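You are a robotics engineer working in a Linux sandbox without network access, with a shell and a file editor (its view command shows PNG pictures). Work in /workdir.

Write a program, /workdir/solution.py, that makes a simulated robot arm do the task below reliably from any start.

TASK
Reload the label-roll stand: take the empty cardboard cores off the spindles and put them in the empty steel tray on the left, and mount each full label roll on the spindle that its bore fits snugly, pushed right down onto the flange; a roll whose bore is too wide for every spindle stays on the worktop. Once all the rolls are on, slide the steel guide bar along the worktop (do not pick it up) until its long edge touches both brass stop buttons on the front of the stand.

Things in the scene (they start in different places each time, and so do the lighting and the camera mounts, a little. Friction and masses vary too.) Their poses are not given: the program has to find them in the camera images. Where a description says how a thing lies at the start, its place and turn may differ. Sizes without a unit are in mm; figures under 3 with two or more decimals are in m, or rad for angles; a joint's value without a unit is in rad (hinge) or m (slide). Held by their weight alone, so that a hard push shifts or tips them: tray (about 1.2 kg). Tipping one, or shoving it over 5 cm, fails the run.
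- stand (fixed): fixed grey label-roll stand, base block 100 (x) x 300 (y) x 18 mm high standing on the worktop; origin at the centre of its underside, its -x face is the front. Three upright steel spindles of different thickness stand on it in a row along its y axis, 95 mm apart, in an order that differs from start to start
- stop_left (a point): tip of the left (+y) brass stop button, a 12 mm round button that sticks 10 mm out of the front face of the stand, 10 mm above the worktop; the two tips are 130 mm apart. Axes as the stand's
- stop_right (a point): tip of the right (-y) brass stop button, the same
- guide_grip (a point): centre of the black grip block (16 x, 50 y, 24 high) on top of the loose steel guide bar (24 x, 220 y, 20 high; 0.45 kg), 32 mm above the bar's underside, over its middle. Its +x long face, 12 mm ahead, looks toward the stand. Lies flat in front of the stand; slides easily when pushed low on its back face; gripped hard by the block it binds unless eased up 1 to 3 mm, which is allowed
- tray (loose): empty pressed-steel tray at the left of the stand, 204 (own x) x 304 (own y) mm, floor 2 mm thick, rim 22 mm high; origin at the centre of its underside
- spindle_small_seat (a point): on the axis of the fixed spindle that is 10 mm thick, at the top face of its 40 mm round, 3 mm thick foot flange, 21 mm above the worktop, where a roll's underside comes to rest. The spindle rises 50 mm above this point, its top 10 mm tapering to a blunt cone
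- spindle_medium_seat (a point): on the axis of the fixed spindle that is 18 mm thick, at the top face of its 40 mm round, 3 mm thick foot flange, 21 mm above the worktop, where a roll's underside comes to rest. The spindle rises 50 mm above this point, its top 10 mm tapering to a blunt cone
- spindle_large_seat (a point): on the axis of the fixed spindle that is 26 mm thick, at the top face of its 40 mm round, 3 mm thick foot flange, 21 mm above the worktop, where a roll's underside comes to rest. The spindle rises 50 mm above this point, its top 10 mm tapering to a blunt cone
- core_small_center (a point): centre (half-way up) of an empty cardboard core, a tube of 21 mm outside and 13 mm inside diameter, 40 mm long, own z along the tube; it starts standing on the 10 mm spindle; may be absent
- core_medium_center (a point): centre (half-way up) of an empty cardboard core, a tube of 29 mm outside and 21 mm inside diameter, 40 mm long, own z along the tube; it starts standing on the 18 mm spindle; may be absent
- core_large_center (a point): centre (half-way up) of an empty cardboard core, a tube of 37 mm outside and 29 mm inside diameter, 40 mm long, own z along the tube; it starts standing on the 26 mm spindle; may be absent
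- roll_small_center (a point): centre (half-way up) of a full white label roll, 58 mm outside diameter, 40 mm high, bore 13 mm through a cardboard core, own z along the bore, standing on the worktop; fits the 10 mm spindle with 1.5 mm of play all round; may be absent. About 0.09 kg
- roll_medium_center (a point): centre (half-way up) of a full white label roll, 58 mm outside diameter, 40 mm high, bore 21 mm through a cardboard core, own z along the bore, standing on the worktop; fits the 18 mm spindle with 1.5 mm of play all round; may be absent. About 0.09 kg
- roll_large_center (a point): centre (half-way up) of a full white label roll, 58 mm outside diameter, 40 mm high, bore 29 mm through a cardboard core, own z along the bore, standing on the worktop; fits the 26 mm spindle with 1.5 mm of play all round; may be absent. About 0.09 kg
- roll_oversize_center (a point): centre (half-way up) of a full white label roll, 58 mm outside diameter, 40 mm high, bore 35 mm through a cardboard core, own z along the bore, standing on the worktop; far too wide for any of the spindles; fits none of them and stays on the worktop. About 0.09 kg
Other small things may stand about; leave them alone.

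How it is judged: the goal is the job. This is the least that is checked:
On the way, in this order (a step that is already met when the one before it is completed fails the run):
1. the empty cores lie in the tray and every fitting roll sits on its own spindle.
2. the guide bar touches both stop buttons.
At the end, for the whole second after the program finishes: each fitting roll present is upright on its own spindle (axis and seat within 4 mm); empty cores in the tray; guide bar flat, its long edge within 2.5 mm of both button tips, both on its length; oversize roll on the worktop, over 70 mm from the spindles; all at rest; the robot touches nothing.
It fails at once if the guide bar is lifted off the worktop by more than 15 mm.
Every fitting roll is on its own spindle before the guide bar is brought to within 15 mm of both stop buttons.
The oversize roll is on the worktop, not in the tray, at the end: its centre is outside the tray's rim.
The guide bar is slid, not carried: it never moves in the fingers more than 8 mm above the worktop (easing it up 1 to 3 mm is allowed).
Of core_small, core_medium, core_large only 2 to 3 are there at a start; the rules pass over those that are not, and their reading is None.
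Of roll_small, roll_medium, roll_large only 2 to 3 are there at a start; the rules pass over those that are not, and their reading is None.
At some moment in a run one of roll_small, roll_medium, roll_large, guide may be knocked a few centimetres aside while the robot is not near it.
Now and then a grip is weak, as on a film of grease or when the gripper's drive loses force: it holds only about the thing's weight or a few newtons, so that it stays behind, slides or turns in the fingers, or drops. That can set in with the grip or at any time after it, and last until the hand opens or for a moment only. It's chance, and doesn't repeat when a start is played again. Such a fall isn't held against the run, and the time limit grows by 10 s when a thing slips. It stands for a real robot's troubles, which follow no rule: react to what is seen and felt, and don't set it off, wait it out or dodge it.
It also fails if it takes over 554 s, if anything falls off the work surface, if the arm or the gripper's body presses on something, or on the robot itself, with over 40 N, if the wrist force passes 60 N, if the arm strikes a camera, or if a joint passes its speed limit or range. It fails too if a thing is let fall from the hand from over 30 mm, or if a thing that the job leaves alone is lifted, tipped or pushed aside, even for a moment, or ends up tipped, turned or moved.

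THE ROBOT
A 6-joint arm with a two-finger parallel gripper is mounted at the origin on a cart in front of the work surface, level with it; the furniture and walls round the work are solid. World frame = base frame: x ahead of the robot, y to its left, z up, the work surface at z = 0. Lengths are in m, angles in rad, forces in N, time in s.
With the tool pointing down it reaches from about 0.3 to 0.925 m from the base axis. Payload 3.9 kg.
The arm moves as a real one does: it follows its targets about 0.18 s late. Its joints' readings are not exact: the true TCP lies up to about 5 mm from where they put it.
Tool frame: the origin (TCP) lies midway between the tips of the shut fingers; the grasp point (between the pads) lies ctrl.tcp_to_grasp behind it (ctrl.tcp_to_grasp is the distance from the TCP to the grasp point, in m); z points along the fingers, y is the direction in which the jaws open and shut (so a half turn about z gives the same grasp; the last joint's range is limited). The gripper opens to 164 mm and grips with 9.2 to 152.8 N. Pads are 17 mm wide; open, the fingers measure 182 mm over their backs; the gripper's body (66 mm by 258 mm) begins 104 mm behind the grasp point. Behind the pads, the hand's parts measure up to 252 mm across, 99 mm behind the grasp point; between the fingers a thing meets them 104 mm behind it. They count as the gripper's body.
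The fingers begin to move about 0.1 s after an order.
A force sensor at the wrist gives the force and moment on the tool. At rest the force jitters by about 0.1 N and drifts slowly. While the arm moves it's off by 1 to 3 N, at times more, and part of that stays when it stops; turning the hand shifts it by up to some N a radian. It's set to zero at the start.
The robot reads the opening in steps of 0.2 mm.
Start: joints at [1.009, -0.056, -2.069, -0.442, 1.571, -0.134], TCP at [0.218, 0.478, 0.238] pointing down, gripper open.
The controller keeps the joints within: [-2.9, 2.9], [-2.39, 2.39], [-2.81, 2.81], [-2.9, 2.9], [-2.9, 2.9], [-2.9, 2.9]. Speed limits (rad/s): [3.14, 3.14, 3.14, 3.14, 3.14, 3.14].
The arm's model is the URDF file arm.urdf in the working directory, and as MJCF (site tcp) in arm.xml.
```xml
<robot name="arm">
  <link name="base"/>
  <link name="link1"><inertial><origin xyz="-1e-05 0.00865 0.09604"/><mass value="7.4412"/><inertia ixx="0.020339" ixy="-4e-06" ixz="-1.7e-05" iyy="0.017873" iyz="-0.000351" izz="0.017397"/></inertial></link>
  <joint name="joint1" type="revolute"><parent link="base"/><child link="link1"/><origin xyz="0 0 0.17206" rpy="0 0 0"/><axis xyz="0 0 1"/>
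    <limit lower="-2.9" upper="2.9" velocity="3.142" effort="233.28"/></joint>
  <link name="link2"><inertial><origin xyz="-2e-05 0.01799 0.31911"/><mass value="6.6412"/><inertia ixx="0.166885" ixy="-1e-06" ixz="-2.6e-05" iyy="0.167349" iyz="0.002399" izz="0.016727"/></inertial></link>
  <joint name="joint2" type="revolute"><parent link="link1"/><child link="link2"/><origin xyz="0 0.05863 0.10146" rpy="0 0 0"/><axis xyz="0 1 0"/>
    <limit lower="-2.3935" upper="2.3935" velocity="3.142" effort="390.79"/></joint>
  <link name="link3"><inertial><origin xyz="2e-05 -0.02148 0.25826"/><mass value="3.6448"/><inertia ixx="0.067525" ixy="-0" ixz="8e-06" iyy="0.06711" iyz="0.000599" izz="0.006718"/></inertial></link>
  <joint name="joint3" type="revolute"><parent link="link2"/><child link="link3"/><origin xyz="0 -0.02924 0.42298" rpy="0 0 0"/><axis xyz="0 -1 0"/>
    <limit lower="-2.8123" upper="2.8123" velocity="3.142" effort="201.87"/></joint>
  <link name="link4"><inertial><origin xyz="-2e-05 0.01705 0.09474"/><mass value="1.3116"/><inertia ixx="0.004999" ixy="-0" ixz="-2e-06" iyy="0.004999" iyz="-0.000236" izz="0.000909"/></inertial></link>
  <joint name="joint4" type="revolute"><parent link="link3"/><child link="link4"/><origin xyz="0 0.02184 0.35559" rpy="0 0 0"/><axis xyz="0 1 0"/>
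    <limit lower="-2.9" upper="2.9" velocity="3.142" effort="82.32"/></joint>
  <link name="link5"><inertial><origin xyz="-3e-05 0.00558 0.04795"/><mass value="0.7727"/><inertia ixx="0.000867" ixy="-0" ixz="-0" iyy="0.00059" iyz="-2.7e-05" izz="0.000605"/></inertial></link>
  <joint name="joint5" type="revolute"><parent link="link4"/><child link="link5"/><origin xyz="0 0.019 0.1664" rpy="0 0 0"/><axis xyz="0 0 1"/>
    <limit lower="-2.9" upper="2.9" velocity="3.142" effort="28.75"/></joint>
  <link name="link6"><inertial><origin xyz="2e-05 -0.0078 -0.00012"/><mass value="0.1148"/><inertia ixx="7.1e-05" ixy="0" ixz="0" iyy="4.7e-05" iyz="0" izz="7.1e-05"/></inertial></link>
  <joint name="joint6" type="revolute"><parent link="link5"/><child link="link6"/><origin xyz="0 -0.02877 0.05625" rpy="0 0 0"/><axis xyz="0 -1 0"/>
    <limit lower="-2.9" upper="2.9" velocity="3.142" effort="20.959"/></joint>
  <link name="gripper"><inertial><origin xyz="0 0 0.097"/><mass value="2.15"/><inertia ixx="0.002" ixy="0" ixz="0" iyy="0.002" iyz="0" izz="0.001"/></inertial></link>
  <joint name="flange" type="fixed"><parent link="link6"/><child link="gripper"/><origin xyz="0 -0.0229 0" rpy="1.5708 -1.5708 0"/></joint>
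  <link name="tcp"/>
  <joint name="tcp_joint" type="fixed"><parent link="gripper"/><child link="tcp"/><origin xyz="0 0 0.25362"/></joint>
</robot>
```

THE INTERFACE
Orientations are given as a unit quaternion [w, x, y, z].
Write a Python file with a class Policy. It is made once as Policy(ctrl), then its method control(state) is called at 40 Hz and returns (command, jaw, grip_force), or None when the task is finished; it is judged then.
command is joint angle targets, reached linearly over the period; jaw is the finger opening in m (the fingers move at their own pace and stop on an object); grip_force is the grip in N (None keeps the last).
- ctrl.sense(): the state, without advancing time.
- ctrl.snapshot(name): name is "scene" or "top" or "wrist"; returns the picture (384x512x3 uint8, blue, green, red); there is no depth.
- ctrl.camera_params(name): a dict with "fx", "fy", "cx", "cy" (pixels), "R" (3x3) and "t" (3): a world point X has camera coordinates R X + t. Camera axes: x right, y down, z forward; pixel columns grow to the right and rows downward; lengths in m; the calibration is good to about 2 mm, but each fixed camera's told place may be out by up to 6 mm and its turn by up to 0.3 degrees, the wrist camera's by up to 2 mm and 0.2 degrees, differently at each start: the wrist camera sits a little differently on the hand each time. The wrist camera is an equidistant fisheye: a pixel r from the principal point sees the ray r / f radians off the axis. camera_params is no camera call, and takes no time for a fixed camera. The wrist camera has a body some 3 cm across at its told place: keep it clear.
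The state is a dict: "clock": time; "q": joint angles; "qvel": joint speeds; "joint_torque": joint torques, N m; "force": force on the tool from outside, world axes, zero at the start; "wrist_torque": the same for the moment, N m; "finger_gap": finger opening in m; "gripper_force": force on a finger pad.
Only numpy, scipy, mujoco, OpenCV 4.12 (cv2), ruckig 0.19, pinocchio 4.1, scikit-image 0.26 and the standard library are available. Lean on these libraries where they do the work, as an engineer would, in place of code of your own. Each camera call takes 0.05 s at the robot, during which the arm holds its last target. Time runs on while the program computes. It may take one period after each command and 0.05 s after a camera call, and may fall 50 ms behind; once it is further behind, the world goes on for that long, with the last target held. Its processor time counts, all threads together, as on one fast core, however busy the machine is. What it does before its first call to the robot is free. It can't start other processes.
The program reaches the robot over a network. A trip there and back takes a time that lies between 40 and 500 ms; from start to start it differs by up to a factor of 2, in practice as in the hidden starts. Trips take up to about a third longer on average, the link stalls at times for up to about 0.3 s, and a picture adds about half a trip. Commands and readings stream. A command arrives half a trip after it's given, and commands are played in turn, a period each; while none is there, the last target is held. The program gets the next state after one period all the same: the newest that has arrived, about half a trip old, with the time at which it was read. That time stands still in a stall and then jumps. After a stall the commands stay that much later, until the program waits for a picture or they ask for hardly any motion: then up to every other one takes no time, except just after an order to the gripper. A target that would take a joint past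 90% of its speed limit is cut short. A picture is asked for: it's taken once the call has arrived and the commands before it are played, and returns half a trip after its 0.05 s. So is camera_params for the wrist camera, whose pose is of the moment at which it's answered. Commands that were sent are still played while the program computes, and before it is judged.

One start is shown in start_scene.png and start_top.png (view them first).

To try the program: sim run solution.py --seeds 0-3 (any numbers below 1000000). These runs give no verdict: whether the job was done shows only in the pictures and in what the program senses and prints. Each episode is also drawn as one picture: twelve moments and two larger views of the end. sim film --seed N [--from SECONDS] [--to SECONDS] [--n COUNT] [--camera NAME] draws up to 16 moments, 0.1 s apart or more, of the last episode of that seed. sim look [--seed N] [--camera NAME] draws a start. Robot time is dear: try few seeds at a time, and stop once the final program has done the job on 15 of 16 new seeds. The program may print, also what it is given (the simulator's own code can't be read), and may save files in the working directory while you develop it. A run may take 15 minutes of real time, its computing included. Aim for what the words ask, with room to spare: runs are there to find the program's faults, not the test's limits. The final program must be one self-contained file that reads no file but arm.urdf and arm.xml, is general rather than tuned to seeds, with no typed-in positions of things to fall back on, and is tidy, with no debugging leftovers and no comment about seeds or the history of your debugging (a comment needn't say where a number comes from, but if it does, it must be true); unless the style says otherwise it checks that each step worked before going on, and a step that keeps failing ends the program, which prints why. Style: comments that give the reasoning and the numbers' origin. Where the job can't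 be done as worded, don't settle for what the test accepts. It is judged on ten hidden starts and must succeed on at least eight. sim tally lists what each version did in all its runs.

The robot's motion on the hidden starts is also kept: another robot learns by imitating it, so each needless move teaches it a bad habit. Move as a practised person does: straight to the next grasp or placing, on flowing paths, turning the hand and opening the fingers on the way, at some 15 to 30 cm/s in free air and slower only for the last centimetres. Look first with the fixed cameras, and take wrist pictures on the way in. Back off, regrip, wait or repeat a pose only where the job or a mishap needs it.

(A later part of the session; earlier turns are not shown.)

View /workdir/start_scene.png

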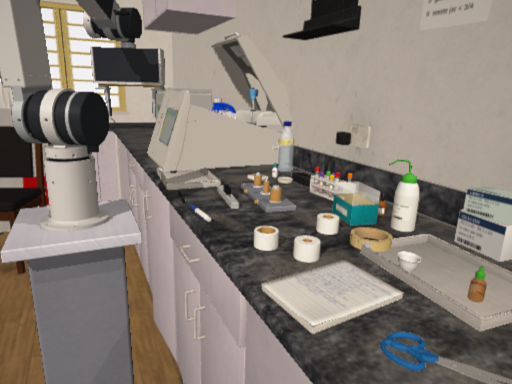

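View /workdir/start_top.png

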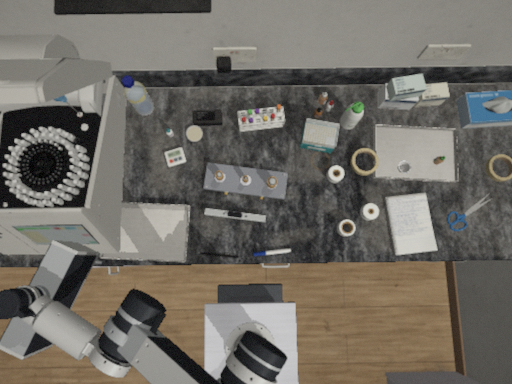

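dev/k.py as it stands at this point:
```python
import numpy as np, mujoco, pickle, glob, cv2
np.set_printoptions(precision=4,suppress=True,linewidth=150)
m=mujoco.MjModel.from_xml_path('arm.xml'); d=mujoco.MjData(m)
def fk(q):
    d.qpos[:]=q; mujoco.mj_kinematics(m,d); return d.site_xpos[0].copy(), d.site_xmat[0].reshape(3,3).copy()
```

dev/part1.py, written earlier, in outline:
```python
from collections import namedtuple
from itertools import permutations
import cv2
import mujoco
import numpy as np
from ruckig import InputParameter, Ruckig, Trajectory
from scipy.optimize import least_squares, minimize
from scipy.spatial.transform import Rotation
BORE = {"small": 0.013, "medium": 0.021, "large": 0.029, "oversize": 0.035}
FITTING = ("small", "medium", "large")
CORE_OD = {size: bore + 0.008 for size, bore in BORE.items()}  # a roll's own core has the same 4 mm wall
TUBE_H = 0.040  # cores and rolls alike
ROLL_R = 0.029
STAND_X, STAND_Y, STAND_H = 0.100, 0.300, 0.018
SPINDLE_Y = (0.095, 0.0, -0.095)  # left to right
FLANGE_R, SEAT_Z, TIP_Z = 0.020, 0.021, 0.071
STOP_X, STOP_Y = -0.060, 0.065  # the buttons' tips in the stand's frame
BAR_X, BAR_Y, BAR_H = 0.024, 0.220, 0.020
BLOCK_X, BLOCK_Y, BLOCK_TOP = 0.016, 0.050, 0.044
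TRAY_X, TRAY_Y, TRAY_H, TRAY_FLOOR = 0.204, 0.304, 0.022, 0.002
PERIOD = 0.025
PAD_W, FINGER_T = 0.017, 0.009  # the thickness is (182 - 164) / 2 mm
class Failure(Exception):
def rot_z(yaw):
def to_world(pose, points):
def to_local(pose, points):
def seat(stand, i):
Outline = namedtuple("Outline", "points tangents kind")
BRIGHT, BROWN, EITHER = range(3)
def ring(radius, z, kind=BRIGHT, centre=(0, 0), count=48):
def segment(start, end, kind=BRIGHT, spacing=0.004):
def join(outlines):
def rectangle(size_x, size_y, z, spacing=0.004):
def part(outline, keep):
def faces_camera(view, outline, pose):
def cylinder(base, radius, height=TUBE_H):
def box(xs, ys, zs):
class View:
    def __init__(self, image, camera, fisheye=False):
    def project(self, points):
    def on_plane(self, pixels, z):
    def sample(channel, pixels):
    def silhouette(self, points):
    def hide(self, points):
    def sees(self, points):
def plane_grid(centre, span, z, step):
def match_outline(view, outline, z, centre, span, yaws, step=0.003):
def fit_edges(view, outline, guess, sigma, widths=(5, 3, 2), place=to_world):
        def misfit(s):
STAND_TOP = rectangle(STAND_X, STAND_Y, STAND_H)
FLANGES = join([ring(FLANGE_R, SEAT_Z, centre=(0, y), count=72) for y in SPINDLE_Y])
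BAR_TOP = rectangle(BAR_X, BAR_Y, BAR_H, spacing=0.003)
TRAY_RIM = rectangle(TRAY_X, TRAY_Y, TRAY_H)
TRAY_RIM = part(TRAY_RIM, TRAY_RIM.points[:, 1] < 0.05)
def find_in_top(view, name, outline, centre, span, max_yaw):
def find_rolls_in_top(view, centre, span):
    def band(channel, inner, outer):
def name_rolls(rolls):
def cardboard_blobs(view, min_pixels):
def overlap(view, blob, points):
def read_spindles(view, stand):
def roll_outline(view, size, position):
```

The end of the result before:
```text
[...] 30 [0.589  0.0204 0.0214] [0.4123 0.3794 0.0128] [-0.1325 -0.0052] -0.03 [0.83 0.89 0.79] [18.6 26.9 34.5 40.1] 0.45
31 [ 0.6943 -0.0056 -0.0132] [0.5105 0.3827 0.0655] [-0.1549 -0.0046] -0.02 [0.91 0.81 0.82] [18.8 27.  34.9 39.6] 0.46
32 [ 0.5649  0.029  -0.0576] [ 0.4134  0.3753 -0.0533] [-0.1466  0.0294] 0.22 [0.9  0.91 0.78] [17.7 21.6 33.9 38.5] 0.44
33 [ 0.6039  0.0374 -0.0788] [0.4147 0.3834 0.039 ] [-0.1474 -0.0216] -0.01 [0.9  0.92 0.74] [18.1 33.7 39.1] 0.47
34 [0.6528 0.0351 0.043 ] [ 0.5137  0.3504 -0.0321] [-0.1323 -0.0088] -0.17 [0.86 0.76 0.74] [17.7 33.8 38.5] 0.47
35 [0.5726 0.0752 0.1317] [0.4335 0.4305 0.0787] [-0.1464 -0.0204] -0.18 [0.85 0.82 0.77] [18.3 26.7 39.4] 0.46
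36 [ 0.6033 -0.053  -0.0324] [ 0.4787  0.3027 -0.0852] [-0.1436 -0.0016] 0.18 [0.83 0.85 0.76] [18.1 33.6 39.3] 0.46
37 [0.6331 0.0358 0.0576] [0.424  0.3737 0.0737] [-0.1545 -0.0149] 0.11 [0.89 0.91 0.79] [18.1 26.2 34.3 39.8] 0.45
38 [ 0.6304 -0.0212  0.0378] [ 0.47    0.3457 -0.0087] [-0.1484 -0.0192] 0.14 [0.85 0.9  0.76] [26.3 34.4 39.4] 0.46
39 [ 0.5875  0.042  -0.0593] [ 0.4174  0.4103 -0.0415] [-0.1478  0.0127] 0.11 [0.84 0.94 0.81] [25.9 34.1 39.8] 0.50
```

```bash
cd /workdir; cat > dev/t2.py <<'E'
import sys,time; sys.path.insert(0,'dev')
from k import *
from part1 import *
import part1
tops=pickle.load(open('data/tops.pkl','rb'))
print(find_rolls_in_top(View(*tops[32]),(.55,0),(.3,.6)))
log,pics=pickle.load(open('data/p1.pkl','rb'))
D=pickle.load(open(glob.glob('data/p0*')[0],'rb')); v=View(*D['top'])
st0=find_in_top(v,'s',STAND_TOP,(.6,0),(.25,.35),.4)
T=[]
def draw(im,v,P,col=(0,0,255)):
    for u in v.project(P[v.sees(P)]): cv2.circle(im,(int((u[0]+.5)*3*8-4),int((u[1]+.5)*3*8-4)),8,col,-1,shift=3)
for n,cam,im,st,c,x,i in pics:
    if cam!='wrist' or not c or n in('start','shut'): continue
    p,R=fk(st['q']); g=st['finger_gap']/2
    v=View(im,c,True); big=cv2.resize(im,None,fx=3,fy=3,interpolation=cv2.INTER_CUBIC)
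    edge=np.array([(.036,y,-.105) for y in np.linspace(-.2,.2,21)])@R.T+p
    cv2.fillPoly(v.clear,[np.vstack([v.project(edge),[(600,400),(-100,400)]]).astype(np.int32)],0)
    for s in(-1,1): v.hide(box((-.011,.011),(s*(g-.002),s*(g+.012)),(.002,-.11))@R.T+p)
    if n.startswith('held'):
        r=find_roll(v,'medium',p-[0,0,.019],.02); print(n,'held',1e3*R.T@(r-p)); draw(big,v,roll_outline(v,'medium',r).points+r,(0,255,0)); v.hide(cylinder(r,.031))
    if n.startswith('roll'):
        r=find_roll(v,'medium',np.array([.538,-.3015,-.003]),.05); print(n,1e3*r); draw(big,v,roll_outline(v,'medium',r).points+r,(0,255,0))
    else:
        t=time.process_time()
        s,_=match_outline(v,STAND_TOP,0,st0[:2],(.025,.025),st0[3]+np.arange(-2,3)*.015,.002)
        sz,cs=read_spindles(v,s)
        for i in range(3): v.hide(cylinder(seat(s,i),CORE_OD[('large','small','medium')[i]]/2+.002))
        s2,sh=measure_stand(v,s,False)
        f,sh2=fit_edges(v,FLANGES,s2,(.004,.004,.004,.02),(3,2,2))
        b,sh3=fit_edges(v,STAND_TOP,np.r_[f,1,1],(1e-6,1e-6,1e-6,1e-6,.02,.02),(3,2,2),place=lambda p,P:to_world(p,P*[p[4],p[5],1]))
        print(n,sz,cs,1e3*s2,'%.2f'%sh,1e3*f,'%.2f'%sh2,b[4:]*[100,300],time.process_time()-t)
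        draw(big,v,to_world(s2,join([STAND_TOP,FLANGES]).points))
    big[cv2.resize(v.clear,None,fx=3,fy=3)==0]//=2
    if n in('stand1','stand2','held2','roll'):T.append(big[:840,280:1280])
cv2.imwrite('b.png',np.vstack([np.hstack(T[i*2:i*2+2]) for i in range(2)]))
E
python3 dev/t2.py
```

View /workdir/b.png

```text
[(array([ 0.3554, -0.2791,  0.    ]), np.float64(0.03387017611123954)), (array([ 0.4037, -0.3629,  0.    ]), np.float64(0.01766192765414112)), (array([ 0.4789, -0.4266,  0.    ]), np.float64(0.03854699143520717)), (array([ 0.8467, -0.4036,  0.    ]), np.float64(0.021587164551489145))]
stand0 ['large', 'small', 'medium'] [0, 1, 2] [ 631.4011  -33.8403   -6.2957 -142.3291] 0.81 [ 631.2294  -34.3138   -6.9772 -141.4786] 0.72 [ 99.8514 301.498 ] 0.08575908700000001
stand1 ['large', 'small', 'medium'] [0, 1, 2] [ 631.6156  -33.5985   -5.5008 -139.6294] 0.80 [ 631.5617  -33.5582   -4.7667 -140.2502] 0.75 [100.6347 298.9489] 0.07706527399999996
stand2 ['large', 'small', 'medium'] [] [ 635.8887  -11.7784   -9.212  -142.4086] 0.43 [ 633.8686  -10.1534   -9.1158 -142.4088] 0.06 [104.4404 301.2833] 0.09616582499999993
bar ['large', 'small', 'medium'] [0] [ 632.6908  -32.5697   -6.5625 -141.2574] 0.82 [ 632.3563  -33.1253   -1.9047 -146.8564] 0.80 [100.1491 295.7432] 0.09155365900000012
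roll [ 534.1495 -297.4545   -9.3622]
Traceback (most recent call last):
  File "/workdir/dev/t2.py", line 23, in <module>
    r=find_roll(v,'medium',np.array([.538,-.3015,-.003]),.05); print(n,1e3*r); draw(big,v,roll_outline(v,'medium',r).points+r,(0,255,0))
                                                                       ~~~^~
TypeError: unsupported operand type(s) for *: 'float' and 'NoneType'
```

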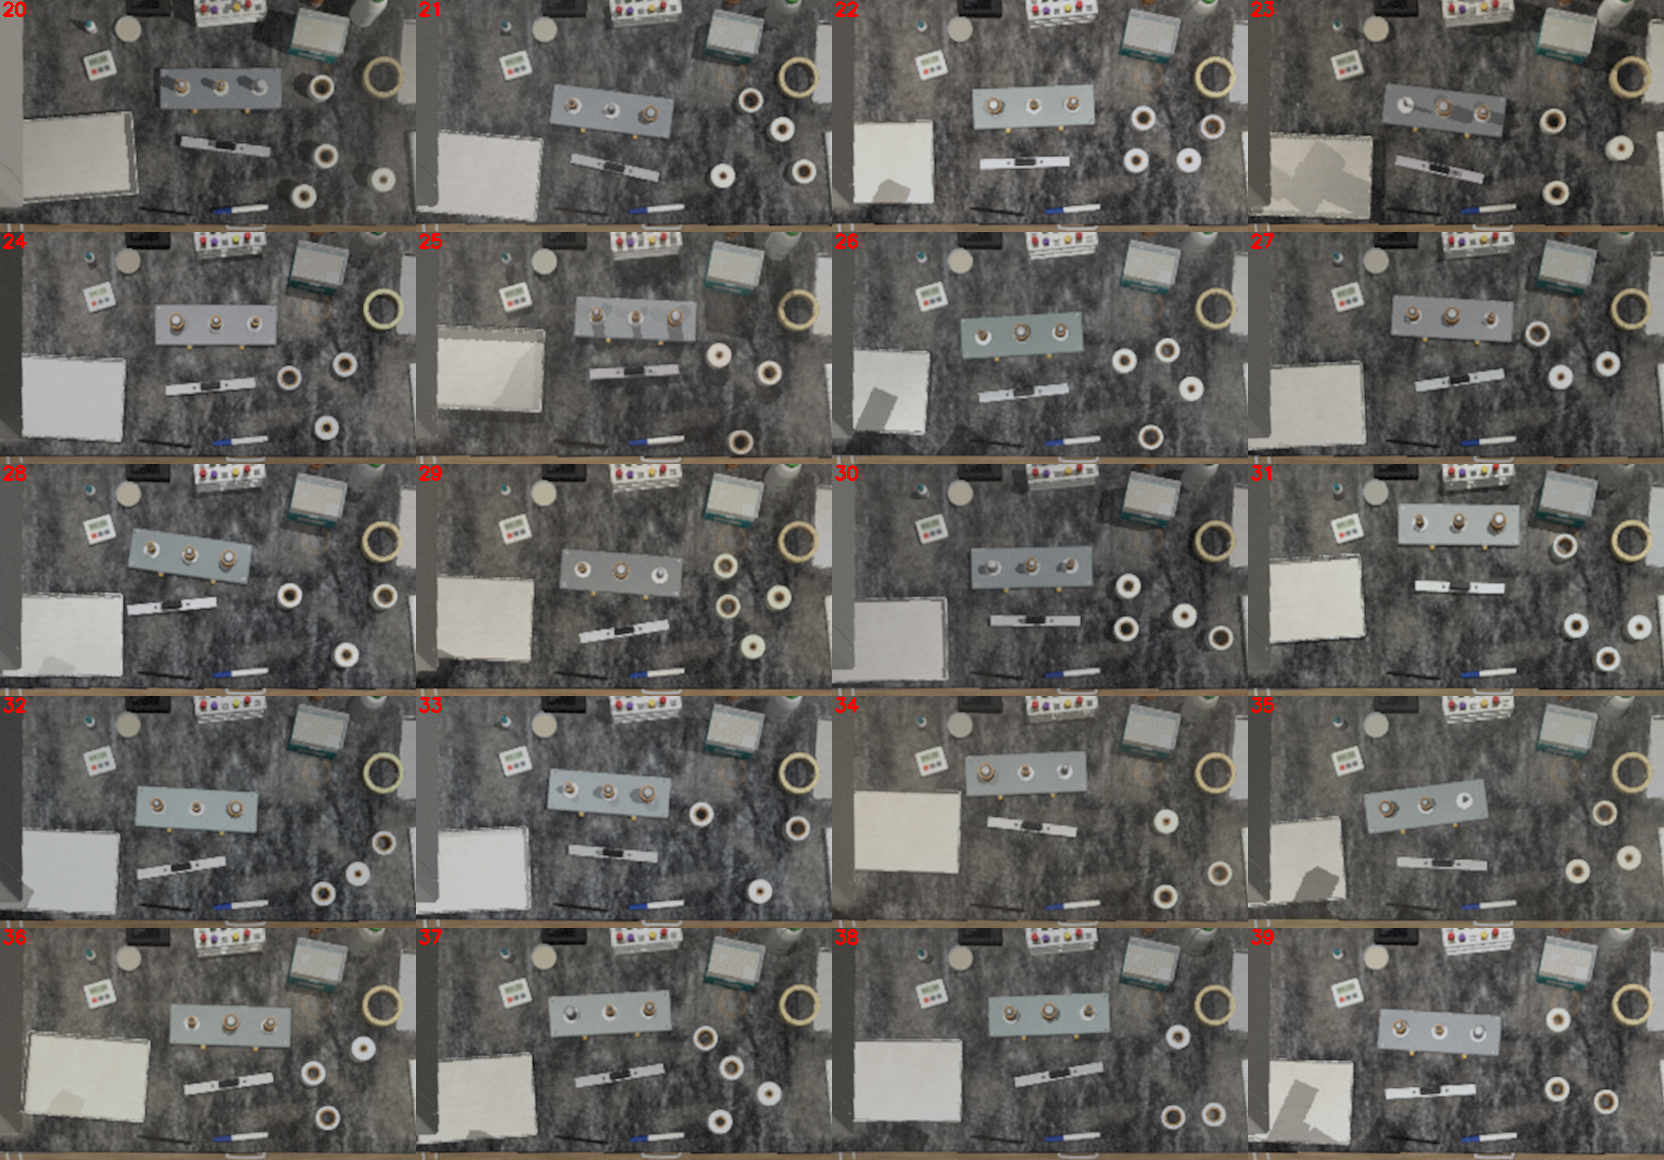

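```bash
cd /workdir; rm a.png b.png; python3 - <<'E'
s=open('dev/t2.py').read()
s=s.replace("r=find_roll(v,'medium',p-[0,0,.019],.02);","r=fr(v,p-[0,0,.019]);").replace("r=find_roll(v,'medium',np.array([.538,-.3015,-.003]),.05);","r=fr(v,np.array([.538,-.3015,-.005]));")
s=s.replace("T=[]","""T=[]
def fr(v,near):
    for blob in cardboard_blobs(v,150):
        c,r=cv2.minEnclosingCircle(v.on_plane(blob,near[2]+.04)[:,:2].astype('f4'))
        if np.linalg.norm(c-near[:2])<.03:
            g=np.r_[c,near[2]]; print(' blob',2e3*r)
            for nm,o in (('all',roll_outline(v,'medium',g)),('disc',ring(.0145,.04,BROWN)),('outer',part(roll_outline(v,'medium',g),roll_outline(v,'medium',g).kind==EITHER))):
                p,sh=fit_edges(v,o,np.r_[g,1],(.003,.003,1e-6,.05),(3,2,2),lambda p,P:P*[p[3],p[3],1]+p[:3]); print('  ',nm,1e3*p,sh)
            return fit_edges(v,roll_outline(v,'medium',g),g,(.003,.003,.002),(3,2),lambda p,P:P+p)[0]
""").replace("'held2','roll'","'held2','rolllow'")
open('dev/t2.py','w').write(s)
E
python3 dev/t2.py
```

View /workdir/b.png

```text
[(array([ 0.3554, -0.2791,  0.    ]), np.float64(0.03387017611123954)), (array([ 0.4037, -0.3629,  0.    ]), np.float64(0.01766192765414112)), (array([ 0.4789, -0.4266,  0.    ]), np.float64(0.03854699143520717)), (array([ 0.8467, -0.4036,  0.    ]), np.float64(0.021587164551489145))]
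stand0 ['large', 'small', 'medium'] [0, 1, 2] [ 631.4011  -33.8403   -6.2957 -142.3291] 0.81 [ 631.2294  -34.3138   -6.9772 -141.4786] 0.72 [ 99.8514 301.498 ] 0.08473405300000003
stand1 ['large', 'small', 'medium'] [0, 1, 2] [ 631.6156  -33.5985   -5.5008 -139.6294] 0.80 [ 631.5617  -33.5582   -4.7667 -140.2502] 0.75 [100.6347 298.9489] 0.07742379900000018
stand2 ['large', 'small', 'medium'] [] [ 635.8887  -11.7784   -9.212  -142.4086] 0.43 [ 633.8686  -10.1534   -9.1158 -142.4088] 0.06 [104.4404 301.2833] 0.09114630400000001
bar ['large', 'small', 'medium'] [0] [ 632.6908  -32.5697   -6.5625 -141.2574] 0.82 [ 632.3563  -33.1253   -1.9047 -146.8564] 0.80 [100.1491 295.7432] 0.08793688100000008
 blob 28.27703207731247
   all [ 535.5037 -297.343    -5.      984.2472] 0.9523809523809523
   disc [ 535.5745 -297.3706   -5.      980.0758] 0.9375
   outer [ 535.0047 -297.2444   -5.      991.1834] 1.0
roll [ 534.1564 -297.4551   -9.3293]
 blob 23.676691576838493
   all [ 546.6651 -296.8426   -5.      893.4416] 0.14285714285714285
   disc [ 535.6449 -297.4714   -5.      964.657 ] 0.8947368421052632
   outer [ 546.1471 -296.8043   -5.      896.7197] 0.44
rolllow [ 542.8147 -299.1649   -5.8907]
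 blob 22.770944982767105
   all [ 544.4801 -301.8744   -2.9945  987.9382] 0.125
   disc [ 543.949  -301.3214   -2.9945 1000.    ] 0.0
   outer [ 544.4801 -301.8744   -2.9945  987.9382] 0.3684210526315789
held0 held [ 6.1317 -0.5176 19.0894]
held0 ['small', 'large', 'medium'] [2] [ 632.7043  -30.2702   -6.8849 -142.7262] 0.84 [ 632.8358  -29.2456   -6.0175 -142.7378] 0.20 [ 99.4986 303.2816] 0.07432936599999973
 blob 22.770315408706665
   all [ 630.9499 -130.821    86.0073 1000.    ] 0.0
   disc [ 630.9499 -130.821    86.0073 1000.    ] 0.0
   outer [ 630.9499 -130.821    86.0073 1000.    ] 0.0
held1 held [ 5.984  -0.3092 18.9997]
held1 ['large', 'small', 'medium'] [0, 1] [ 631.9949  -31.8545   -5.4118 -142.0068] 0.90 [ 631.4237  -31.5989   -5.864  -142.0067] 0.87 [100.9358 300.6271] 0.07266869799999975
 blob 22.7718073874712
   all [ 599.3344 -128.2584   85.9918 1008.0625] 0.07407407407407407
   disc [ 600.966  -130.7579   85.9918 1000.    ] 0.0
   outer [ 599.7084 -130.2395   85.9918  995.2476] 0.21052631578947367
held2 held [ 5.5371  0.0294 18.9906]
held2 ['large', 'small', 'medium'] [0, 1] [ 631.7097  -31.7758   -6.3384 -143.6692] 0.84 [ 632.0009  -32.7059   -1.6614 -141.114 ] 0.80 [ 98.8504 296.5158] 0.07277930700000024
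```

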